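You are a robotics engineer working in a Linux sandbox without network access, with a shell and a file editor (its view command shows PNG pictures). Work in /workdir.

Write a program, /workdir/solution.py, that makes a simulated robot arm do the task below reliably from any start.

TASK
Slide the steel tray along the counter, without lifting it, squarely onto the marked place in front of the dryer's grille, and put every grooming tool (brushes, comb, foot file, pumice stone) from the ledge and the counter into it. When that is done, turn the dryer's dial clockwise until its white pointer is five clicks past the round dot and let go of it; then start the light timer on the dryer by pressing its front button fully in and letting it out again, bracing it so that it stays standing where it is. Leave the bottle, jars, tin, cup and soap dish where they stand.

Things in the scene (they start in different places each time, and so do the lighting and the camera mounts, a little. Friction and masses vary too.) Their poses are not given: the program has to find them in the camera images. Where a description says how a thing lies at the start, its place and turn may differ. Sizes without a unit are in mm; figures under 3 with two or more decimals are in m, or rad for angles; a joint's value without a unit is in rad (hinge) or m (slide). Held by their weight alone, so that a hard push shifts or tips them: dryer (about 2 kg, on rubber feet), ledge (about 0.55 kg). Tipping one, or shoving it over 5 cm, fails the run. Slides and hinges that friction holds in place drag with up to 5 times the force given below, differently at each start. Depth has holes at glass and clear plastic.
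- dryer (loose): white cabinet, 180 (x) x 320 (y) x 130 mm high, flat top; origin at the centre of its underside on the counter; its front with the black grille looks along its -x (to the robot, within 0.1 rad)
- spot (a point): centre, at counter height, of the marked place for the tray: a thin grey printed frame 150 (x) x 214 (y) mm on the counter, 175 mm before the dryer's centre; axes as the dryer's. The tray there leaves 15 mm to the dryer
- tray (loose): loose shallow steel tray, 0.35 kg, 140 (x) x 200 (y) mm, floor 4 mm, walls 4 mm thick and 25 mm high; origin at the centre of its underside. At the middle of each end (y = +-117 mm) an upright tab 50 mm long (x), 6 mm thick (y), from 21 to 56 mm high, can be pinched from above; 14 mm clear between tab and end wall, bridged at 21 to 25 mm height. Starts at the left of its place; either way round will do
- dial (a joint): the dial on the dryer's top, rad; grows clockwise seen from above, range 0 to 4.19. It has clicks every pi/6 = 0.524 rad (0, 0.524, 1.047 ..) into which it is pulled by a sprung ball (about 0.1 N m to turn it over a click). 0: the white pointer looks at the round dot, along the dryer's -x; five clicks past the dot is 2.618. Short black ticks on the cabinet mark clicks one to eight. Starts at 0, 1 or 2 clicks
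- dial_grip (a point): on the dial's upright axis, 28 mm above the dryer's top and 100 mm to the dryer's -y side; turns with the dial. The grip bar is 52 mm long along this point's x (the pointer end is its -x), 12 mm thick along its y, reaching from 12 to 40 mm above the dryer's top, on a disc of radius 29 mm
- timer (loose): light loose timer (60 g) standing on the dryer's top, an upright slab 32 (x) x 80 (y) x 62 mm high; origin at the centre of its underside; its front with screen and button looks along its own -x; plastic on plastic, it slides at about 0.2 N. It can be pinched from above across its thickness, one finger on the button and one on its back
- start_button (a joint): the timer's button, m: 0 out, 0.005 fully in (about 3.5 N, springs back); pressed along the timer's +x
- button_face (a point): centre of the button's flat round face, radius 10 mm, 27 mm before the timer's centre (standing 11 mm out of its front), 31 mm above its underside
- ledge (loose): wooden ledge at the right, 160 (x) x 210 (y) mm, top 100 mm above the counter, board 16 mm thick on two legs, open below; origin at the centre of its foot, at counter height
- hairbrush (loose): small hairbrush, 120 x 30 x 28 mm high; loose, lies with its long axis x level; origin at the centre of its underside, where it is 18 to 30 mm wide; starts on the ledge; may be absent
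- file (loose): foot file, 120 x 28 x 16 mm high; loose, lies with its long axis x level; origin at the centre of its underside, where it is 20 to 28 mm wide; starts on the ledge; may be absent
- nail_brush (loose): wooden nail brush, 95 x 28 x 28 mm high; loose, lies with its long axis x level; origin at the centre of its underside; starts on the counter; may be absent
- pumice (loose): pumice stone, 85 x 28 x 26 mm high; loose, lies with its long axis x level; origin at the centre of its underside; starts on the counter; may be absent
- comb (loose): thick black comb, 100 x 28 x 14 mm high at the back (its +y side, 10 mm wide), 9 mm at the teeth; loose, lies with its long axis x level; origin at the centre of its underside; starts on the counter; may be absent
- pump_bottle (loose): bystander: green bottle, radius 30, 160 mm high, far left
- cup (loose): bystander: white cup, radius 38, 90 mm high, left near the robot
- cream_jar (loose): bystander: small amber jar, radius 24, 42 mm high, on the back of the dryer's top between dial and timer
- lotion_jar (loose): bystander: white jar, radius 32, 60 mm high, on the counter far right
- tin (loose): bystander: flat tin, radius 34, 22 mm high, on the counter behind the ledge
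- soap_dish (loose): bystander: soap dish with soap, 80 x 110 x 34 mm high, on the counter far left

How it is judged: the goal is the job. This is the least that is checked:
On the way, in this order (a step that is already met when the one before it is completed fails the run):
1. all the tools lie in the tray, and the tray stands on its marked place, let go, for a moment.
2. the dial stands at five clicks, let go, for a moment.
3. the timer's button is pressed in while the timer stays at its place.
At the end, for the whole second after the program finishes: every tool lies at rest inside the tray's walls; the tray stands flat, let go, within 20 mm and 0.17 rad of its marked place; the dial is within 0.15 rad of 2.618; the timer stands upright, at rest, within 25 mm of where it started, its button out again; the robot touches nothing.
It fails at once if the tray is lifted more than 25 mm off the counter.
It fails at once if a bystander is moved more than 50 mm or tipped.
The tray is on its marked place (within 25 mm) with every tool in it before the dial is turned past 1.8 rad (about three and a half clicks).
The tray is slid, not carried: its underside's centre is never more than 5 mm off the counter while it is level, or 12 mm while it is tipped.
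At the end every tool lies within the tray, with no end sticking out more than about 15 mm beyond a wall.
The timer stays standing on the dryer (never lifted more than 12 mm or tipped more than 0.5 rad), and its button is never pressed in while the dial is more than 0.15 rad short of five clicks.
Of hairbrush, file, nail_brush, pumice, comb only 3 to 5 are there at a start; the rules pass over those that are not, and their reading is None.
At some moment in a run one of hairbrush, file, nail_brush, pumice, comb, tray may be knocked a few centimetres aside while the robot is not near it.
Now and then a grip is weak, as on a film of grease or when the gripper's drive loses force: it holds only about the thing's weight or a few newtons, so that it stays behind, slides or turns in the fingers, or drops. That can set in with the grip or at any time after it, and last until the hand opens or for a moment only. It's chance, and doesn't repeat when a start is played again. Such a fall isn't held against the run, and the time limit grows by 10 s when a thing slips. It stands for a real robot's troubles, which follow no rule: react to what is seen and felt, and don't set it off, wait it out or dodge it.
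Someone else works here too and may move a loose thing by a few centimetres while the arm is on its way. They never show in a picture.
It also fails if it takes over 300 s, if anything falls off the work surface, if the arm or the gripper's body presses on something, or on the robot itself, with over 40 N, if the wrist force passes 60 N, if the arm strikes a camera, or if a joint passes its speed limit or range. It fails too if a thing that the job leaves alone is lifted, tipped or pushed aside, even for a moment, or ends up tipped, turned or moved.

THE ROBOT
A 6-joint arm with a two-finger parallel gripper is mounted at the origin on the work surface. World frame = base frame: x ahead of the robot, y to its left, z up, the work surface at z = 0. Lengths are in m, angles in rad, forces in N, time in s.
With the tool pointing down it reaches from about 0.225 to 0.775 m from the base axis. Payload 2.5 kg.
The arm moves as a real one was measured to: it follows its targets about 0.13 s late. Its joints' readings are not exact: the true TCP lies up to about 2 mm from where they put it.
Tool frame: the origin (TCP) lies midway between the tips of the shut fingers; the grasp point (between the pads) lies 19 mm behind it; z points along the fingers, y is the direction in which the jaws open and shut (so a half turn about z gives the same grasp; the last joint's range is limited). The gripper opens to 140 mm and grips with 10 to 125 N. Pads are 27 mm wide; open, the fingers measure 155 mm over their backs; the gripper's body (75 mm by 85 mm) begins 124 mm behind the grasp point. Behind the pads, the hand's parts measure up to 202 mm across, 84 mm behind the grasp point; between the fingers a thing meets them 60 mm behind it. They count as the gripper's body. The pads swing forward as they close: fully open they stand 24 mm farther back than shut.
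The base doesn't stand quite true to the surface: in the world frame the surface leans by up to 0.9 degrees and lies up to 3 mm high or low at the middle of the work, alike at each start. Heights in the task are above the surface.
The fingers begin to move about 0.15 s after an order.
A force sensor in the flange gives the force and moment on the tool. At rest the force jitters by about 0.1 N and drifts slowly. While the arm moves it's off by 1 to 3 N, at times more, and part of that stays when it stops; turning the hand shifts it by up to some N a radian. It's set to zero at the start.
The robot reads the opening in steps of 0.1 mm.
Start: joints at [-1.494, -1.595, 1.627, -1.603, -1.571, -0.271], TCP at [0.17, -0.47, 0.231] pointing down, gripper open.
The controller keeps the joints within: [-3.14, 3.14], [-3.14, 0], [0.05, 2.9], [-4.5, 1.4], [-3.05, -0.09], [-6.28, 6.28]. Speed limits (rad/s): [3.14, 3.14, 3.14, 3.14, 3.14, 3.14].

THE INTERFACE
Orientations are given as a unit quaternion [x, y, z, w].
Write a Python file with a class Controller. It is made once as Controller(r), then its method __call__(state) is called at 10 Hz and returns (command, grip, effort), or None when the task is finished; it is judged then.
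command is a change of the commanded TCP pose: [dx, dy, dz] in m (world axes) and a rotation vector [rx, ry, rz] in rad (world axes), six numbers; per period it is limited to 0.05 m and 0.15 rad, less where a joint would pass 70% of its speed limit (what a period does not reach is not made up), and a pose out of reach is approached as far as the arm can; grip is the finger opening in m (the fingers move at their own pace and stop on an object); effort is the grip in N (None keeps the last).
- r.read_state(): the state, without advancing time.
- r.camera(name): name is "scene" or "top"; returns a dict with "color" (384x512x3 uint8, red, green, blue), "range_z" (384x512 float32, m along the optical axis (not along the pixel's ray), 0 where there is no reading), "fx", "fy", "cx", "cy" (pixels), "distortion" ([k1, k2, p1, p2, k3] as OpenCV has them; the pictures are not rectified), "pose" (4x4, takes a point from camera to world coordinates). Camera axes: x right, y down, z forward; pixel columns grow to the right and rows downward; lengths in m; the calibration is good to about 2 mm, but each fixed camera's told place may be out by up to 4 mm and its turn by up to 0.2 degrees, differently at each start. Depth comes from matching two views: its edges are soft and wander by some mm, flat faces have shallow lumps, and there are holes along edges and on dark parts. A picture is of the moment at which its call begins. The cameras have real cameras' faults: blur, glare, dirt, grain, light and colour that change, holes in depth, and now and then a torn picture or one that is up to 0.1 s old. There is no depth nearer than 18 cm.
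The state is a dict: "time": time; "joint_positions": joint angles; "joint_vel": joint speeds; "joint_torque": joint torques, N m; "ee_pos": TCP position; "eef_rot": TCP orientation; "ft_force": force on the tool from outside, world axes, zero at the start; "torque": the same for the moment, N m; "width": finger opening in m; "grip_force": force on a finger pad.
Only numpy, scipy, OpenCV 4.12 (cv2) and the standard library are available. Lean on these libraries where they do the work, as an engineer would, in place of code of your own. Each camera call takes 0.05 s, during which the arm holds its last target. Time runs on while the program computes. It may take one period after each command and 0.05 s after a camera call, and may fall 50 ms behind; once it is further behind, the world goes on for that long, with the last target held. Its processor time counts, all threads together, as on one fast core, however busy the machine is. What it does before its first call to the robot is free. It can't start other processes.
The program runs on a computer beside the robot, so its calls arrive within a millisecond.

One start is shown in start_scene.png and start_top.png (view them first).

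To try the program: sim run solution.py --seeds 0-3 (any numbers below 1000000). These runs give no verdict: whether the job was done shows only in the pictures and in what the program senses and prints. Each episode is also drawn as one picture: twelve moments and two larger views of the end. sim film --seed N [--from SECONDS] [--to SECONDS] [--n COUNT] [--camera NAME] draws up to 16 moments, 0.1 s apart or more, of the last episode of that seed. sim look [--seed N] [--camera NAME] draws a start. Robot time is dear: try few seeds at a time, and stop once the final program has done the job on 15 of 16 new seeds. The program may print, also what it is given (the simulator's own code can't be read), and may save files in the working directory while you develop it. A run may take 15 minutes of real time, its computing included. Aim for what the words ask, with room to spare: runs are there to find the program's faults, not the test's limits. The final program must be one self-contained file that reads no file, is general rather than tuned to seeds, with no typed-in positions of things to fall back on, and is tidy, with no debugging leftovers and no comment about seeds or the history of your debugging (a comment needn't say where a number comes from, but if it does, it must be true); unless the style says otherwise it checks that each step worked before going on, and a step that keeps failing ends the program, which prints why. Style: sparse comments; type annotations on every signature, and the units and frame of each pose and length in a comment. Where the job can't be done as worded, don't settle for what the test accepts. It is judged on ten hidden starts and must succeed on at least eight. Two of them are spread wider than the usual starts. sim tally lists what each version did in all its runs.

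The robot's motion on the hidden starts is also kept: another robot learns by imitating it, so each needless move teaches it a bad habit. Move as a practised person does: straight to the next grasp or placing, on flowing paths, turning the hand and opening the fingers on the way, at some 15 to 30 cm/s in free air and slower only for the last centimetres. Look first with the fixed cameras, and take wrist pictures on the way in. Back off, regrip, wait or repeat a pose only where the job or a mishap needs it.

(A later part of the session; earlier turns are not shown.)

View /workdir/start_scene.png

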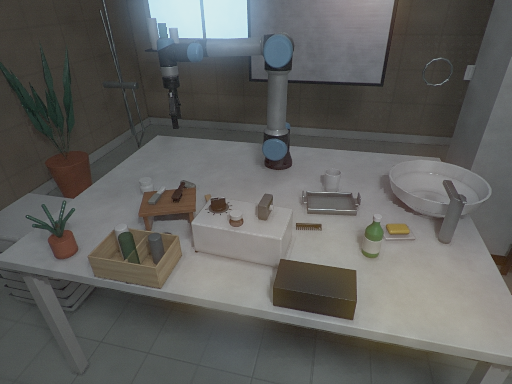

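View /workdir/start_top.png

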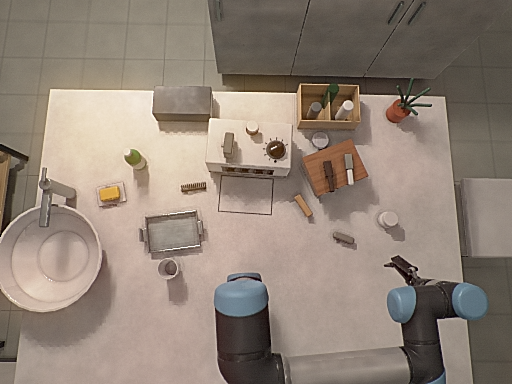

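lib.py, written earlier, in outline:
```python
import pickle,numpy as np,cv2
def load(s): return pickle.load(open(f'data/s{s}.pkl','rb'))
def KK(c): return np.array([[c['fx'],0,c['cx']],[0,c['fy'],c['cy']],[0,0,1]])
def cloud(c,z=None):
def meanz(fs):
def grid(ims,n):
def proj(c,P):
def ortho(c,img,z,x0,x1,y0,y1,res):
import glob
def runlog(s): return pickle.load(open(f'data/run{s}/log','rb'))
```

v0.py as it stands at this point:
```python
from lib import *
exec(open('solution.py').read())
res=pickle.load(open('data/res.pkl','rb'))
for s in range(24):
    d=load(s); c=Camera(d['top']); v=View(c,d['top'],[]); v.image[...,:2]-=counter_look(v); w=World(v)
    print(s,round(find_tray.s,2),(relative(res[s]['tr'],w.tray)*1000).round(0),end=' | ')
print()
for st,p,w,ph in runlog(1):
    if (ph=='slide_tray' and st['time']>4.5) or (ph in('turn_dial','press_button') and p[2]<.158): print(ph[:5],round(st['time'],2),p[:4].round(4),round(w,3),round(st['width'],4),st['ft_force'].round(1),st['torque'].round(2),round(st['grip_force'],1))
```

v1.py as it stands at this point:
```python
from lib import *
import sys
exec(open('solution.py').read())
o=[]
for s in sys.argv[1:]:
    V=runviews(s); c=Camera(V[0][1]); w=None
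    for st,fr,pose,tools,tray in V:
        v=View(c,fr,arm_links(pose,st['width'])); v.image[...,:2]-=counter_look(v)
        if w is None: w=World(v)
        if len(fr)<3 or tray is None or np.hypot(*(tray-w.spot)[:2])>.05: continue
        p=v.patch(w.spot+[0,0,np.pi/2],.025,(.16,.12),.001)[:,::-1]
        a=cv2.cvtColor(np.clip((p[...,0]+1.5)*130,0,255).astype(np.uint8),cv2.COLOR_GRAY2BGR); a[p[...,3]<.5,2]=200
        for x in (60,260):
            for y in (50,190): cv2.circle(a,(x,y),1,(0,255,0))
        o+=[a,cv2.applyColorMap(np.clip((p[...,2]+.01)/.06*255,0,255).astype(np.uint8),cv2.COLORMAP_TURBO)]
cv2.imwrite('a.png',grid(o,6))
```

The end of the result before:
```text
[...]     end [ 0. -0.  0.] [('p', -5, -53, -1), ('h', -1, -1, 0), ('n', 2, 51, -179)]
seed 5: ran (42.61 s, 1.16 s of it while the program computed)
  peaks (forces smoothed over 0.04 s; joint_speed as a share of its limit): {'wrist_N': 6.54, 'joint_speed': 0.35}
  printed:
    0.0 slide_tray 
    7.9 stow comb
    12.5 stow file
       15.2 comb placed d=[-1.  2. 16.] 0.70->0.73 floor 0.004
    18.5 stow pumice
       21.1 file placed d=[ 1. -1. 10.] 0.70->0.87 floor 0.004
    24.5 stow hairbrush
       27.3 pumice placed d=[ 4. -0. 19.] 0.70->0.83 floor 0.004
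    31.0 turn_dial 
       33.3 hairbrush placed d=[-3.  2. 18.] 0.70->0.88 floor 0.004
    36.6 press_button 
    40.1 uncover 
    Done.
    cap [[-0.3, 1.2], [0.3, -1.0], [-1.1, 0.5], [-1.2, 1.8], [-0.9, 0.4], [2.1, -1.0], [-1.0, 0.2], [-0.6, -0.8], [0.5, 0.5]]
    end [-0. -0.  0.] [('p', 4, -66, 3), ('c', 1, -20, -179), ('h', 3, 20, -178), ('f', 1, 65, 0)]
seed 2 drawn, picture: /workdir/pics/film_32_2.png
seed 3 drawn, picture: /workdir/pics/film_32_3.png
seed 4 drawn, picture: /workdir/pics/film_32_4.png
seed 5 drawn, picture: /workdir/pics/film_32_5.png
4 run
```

```bash
cd /workdir; cat > v0.py <<'E'
from lib import *
for s,a,b in((2,3.4,5.2),(3,2.6,4.6)):
    V=runviews(s); print(s,V[1][4].round(3),[round(v[0]['time'],2) for v in V[:9]])
    for st,p,w,ph in runlog(s):
        if a<st['time']<b: print(round(st['time'],2),st['ee_pos'].round(3),round(np.linalg.norm(st['ee_pos']-np.r_[V[1][4][:2],0]),3))
E
python3 v0.py; python3 v1.py 3 2
```

View /workdir/a.png

```text
2 [ 0.41   0.329 -0.095] [0.0, 0.91, 1.86, 2.81, 3.76, 4.01, 5.06, 8.01, 8.95]
3.46 [0.335 0.024 0.164] 0.355
3.56 [0.343 0.047 0.157] 0.329
3.66 [0.351 0.071 0.149] 0.304
3.76 [0.359 0.094 0.141] 0.279
3.91 [0.367 0.121 0.13 ] 0.249
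4.01 [0.374 0.141 0.122] 0.227
4.16 [0.383 0.167 0.11 ] 0.198
4.26 [0.389 0.185 0.1  ] 0.177
4.36 [0.394 0.201 0.087] 0.156
4.46 [0.397 0.21  0.074] 0.14
4.56 [0.398 0.213 0.061] 0.131
4.66 [0.398 0.214 0.05 ] 0.126
4.76 [0.398 0.214 0.043] 0.124
4.86 [0.398 0.214 0.037] 0.122
4.96 [0.398 0.214 0.035] 0.121
5.06 [0.398 0.214 0.034] 0.121
3 [ 0.471  0.174 -0.072] [0.0, 0.95, 1.9, 2.85, 3.7, 4.75, 7.2, 7.52, 7.77]
2.65 [ 0.333 -0.175  0.192] 0.421
2.75 [ 0.345 -0.154  0.185] 0.397
2.85 [ 0.356 -0.133  0.178] 0.373
3.0 [ 0.37  -0.108  0.169] 0.344
3.1 [ 0.38  -0.09   0.162] 0.323
3.2 [ 0.391 -0.07   0.154] 0.3
3.3 [ 0.402 -0.05   0.146] 0.276
3.4 [ 0.413 -0.029  0.137] 0.252
3.5 [ 0.425 -0.009  0.127] 0.227
3.6 [0.436 0.011 0.117] 0.203
3.7 [0.446 0.03  0.104] 0.179
3.85 [0.455 0.05  0.089] 0.153
3.95 [0.455 0.063 0.084] 0.14
4.05 [0.451 0.074 0.079] 0.128
4.15 [0.449 0.079 0.068] 0.119
4.25 [0.448 0.08  0.058] 0.113
4.35 [0.448 0.08  0.049] 0.109
4.45 [0.448 0.08  0.043] 0.106
4.55 [0.448 0.08  0.039] 0.104
```

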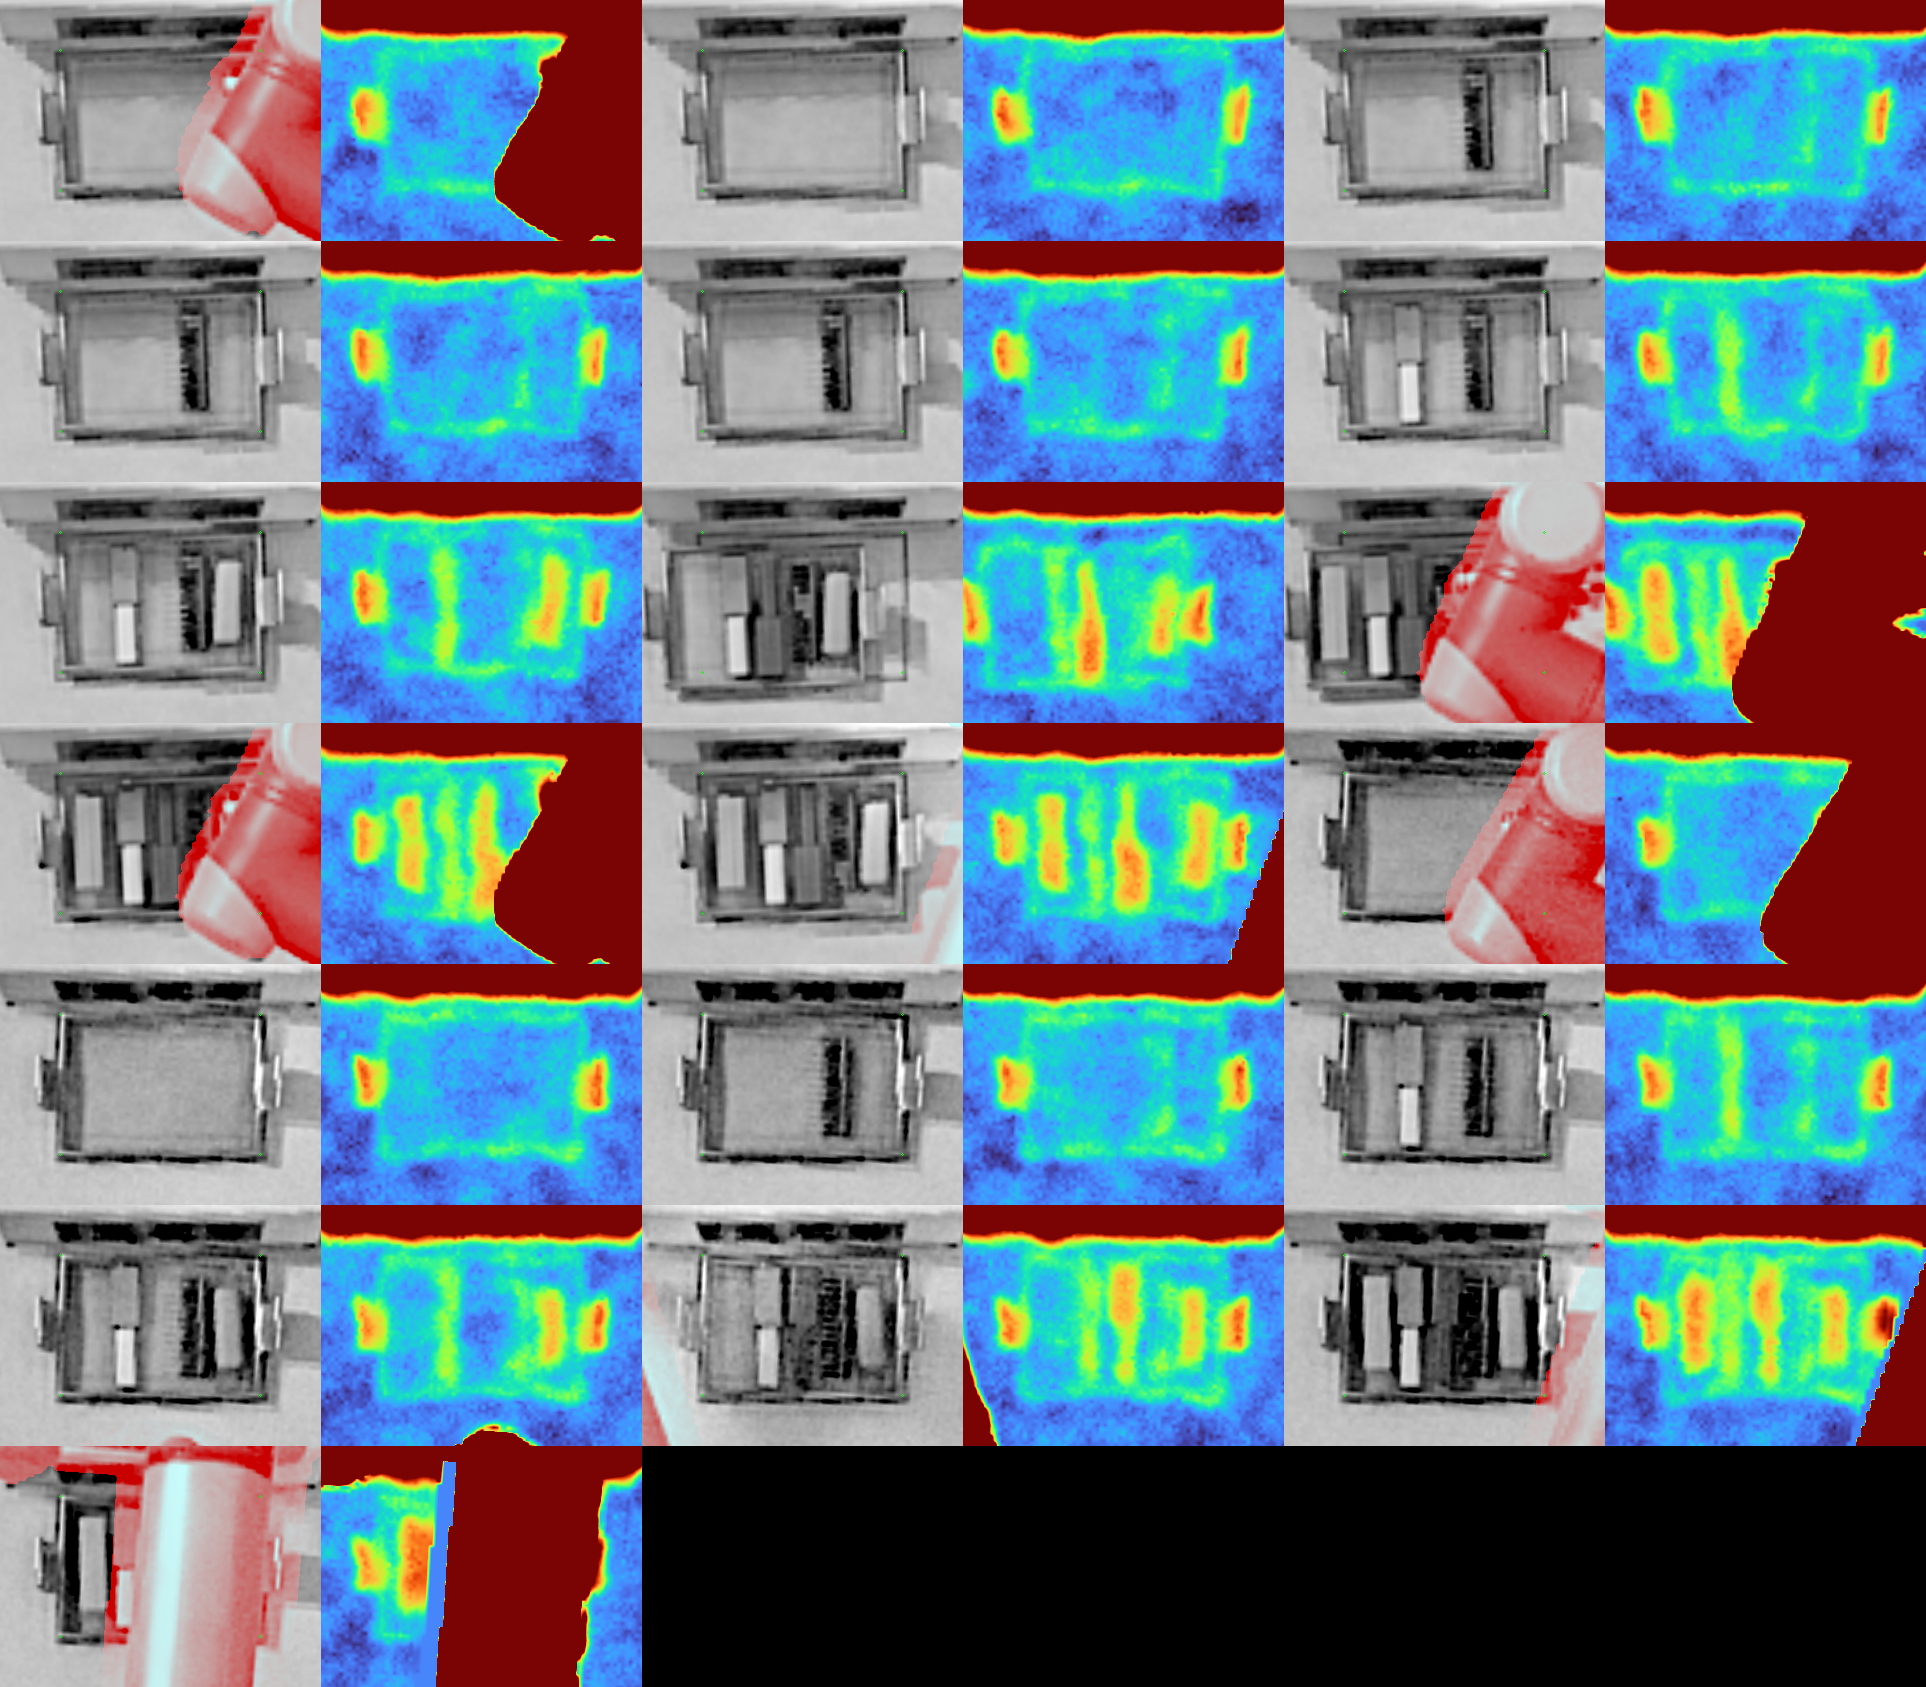

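```bash
cd /workdir; cat > v2.py <<'E'
from lib import *
import sys
for st,p,w,ph in runlog(sys.argv[1]):
    if float(sys.argv[2])<st['time']<float(sys.argv[3]): print(ph[:5],round(st['time'],2),p.round(4),round(w,3),round(st['width'],4),st['ft_force'].round(1),st['torque'].round(2),round(st['grip_force'],1))
E
python3 v2.py 3 16 17.6; python3 v2.py 3 20.2 21.5; sim tally
```

```text
stow 16.05 [ 0.5368 -0.3526  0.1057 -0.0689  0.      0.    ] 0.08 0.08 [-1.8 -0.3 -1.8] [ 0.01  0.03 -0.01] 0.0
stow 16.15 [ 0.5368 -0.3526  0.1035 -0.0689  0.      0.    ] 0.08 0.08 [-1.3  0.  -0.7] [ 0.02  0.02 -0.01] 0.0
stow 16.25 [ 0.5368 -0.3526  0.1035 -0.0689  0.      0.    ] 0.0 0.08 [-1.2 -0.   0.2] [0.03 0.03 0.  ] 0.0
stow 16.35 [ 0.5368 -0.3526  0.1035 -0.0689  0.      0.    ] 0.0 0.08 [-1.  -0.1 -0.8] [ 0.02  0.03 -0.01] 0.0
stow 16.45 [ 0.5371 -0.3529  0.1035 -0.0689  0.      0.    ] 0.0 0.07 [-1.2 -0.2 -0.2] [ 0.01  0.02 -0.01] 0.0
stow 16.76 [ 0.5371 -0.3529  0.1035 -0.0689  0.      0.    ] 0.0 0.0271 [-1.5  0.1  1.3] [ 0.05  0.06 -0.  ] 14.5
stow 16.86 [ 0.5371 -0.3529  0.1069 -0.0689  0.      0.    ] 0.0 0.0271 [-1.8 -0.1  1. ] [0.03 0.05 0.01] 14.5
stow 16.96 [ 0.5371 -0.3529  0.1171 -0.0689  0.      0.    ] 0.0 0.0277 [-1.4  0.2 -0.7] [0.02 0.03 0.  ] 4.8
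stow 17.06 [ 0.5353 -0.349   0.1309 -0.0684  0.      0.    ] 0.0 0.0277 [-1.   0.5 -1.3] [ 0.01  0.02 -0.  ] 4.4
stow 17.16 [ 0.5292 -0.3345  0.1402 -0.0669  0.      0.    ] 0.0 0.0277 [-0.5 -0.  -2.6] [-0.1   0.   -0.01] 1.3
uncov 17.26 [ 0.5235 -0.3313  0.1461 -0.0669  0.      0.    ] 0.05 0.0004 [-0.5 -2.1 -1.9] [-0.15 -0.04 -0.01] 0.0
uncov 17.36 [ 0.5155 -0.3397  0.1508 -0.0669  0.      0.    ] 0.05 0.0 [-1.1 -0.1 -0.1] [ 0.15  0.01 -0.  ] 0.0
uncov 17.46 [ 0.5063 -0.3554  0.1545 -0.0669  0.      0.    ] 0.05 0.01 [-0.7  0.8 -1.1] [ 0.23 -0.01 -0.  ] 0.0
uncov 17.56 [ 0.4957 -0.3769  0.1579 -0.0669  0.      0.    ] 0.05 0.0349 [-1.6  1.3 -0. ] [ 0.17  0.   -0.  ] 0.0
stow 20.23 [ 0.5371 -0.3498  0.1103 -0.064   0.      0.    ] 0.08 0.08 [-1.9  0.3 -0.6] [ 0.04  0.03 -0.01] 0.0
stow 20.33 [ 0.5371 -0.3498  0.1055 -0.064   0.      0.    ] 0.08 0.08 [-2.   0.4 -0.8] [ 0.03  0.03 -0.01] 0.0
stow 20.43 [ 0.5371 -0.3498  0.1035 -0.064   0.      0.    ] 0.08 0.08 [-1.2 -0.3 -0.8] [0.02 0.02 0.  ] 0.0
stow 20.53 [ 0.5371 -0.3498  0.1035 -0.064   0.      0.    ] 0.0 0.08 [-1.1 -0.2 -0.4] [ 0.02  0.02 -0.  ] 0.0
stow 20.63 [ 0.5371 -0.3498  0.1035 -0.064   0.      0.    ] 0.0 0.08 [-1.  -0.1 -0.9] [0.03 0.02 0.  ] 0.0
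stow 20.73 [ 0.5371 -0.3498  0.1035 -0.064   0.      0.    ] 0.0 0.07 [-1.6 -0.2 -0.2] [0.02 0.01 0.01] 0.0
stow 20.98 [ 0.5371 -0.3498  0.1035 -0.064   0.      0.    ] 0.0 0.0271 [-1.   0.1  1.5] [ 0.04  0.04 -0.01] 14.5
stow 21.08 [ 0.5371 -0.3498  0.1069 -0.064   0.      0.    ] 0.0 0.0271 [-1.3  0.1  1.3] [ 0.03  0.03 -0.01] 14.5
stow 21.18 [ 0.5371 -0.3498  0.117  -0.064   0.      0.    ] 0.0 0.0271 [-0.8  0.2 -1.5] [ 0.03  0.03 -0.01] 14.3
stow 21.28 [ 0.5354 -0.346   0.1307 -0.0636  0.      0.    ] 0.0 0.0271 [-1.7  0.2 -1.7] [ 0.02  0.02 -0.  ] 14.3
stow 21.38 [ 0.5293 -0.3319  0.1401 -0.0623  0.      0.    ] 0.0 0.0271 [-1.4 -0.5 -2.1] [-0.04  0.   -0.01] 14.3
stow 21.48 [ 0.5209 -0.3088  0.1442 -0.06    0.      0.    ] 0.0 0.0271 [ 0.4 -0.3 -1.1] [-0.16 -0.05 -0.01] 14.3
version 1, grab.py: 2 runs, on seeds 0-1; peak wrist force 0 N, highest fall 0 mm, largest shift of a thing to be left alone 0 mm
version 2, grab.py: 22 runs, on seeds 2-23; peak wrist force 0 N, highest fall 0 mm, largest shift of a thing to be left alone 0 mm
version 3, exp1.py: 1 runs, on seeds 0; peak wrist force 49 N, highest fall 0 mm, largest shift of a thing to be left alone 0 mm
version 4, dev.py: 1 runs, on seeds 0; peak wrist force 10 N, highest fall 0 mm, largest shift of a thing to be left alone 0 mm
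version 5, dev.py: 2 runs, on seeds 0-1; peak wrist force 10 N, highest fall 2 mm, largest shift of a thing to be left alone 3 mm
version 6, dev.py: 4 runs, on seeds 2-5; peak wrist force 6 N, highest fall 2 mm, largest shift of a thing to be left alone 4 mm
The program as it stands hasn't run.
```

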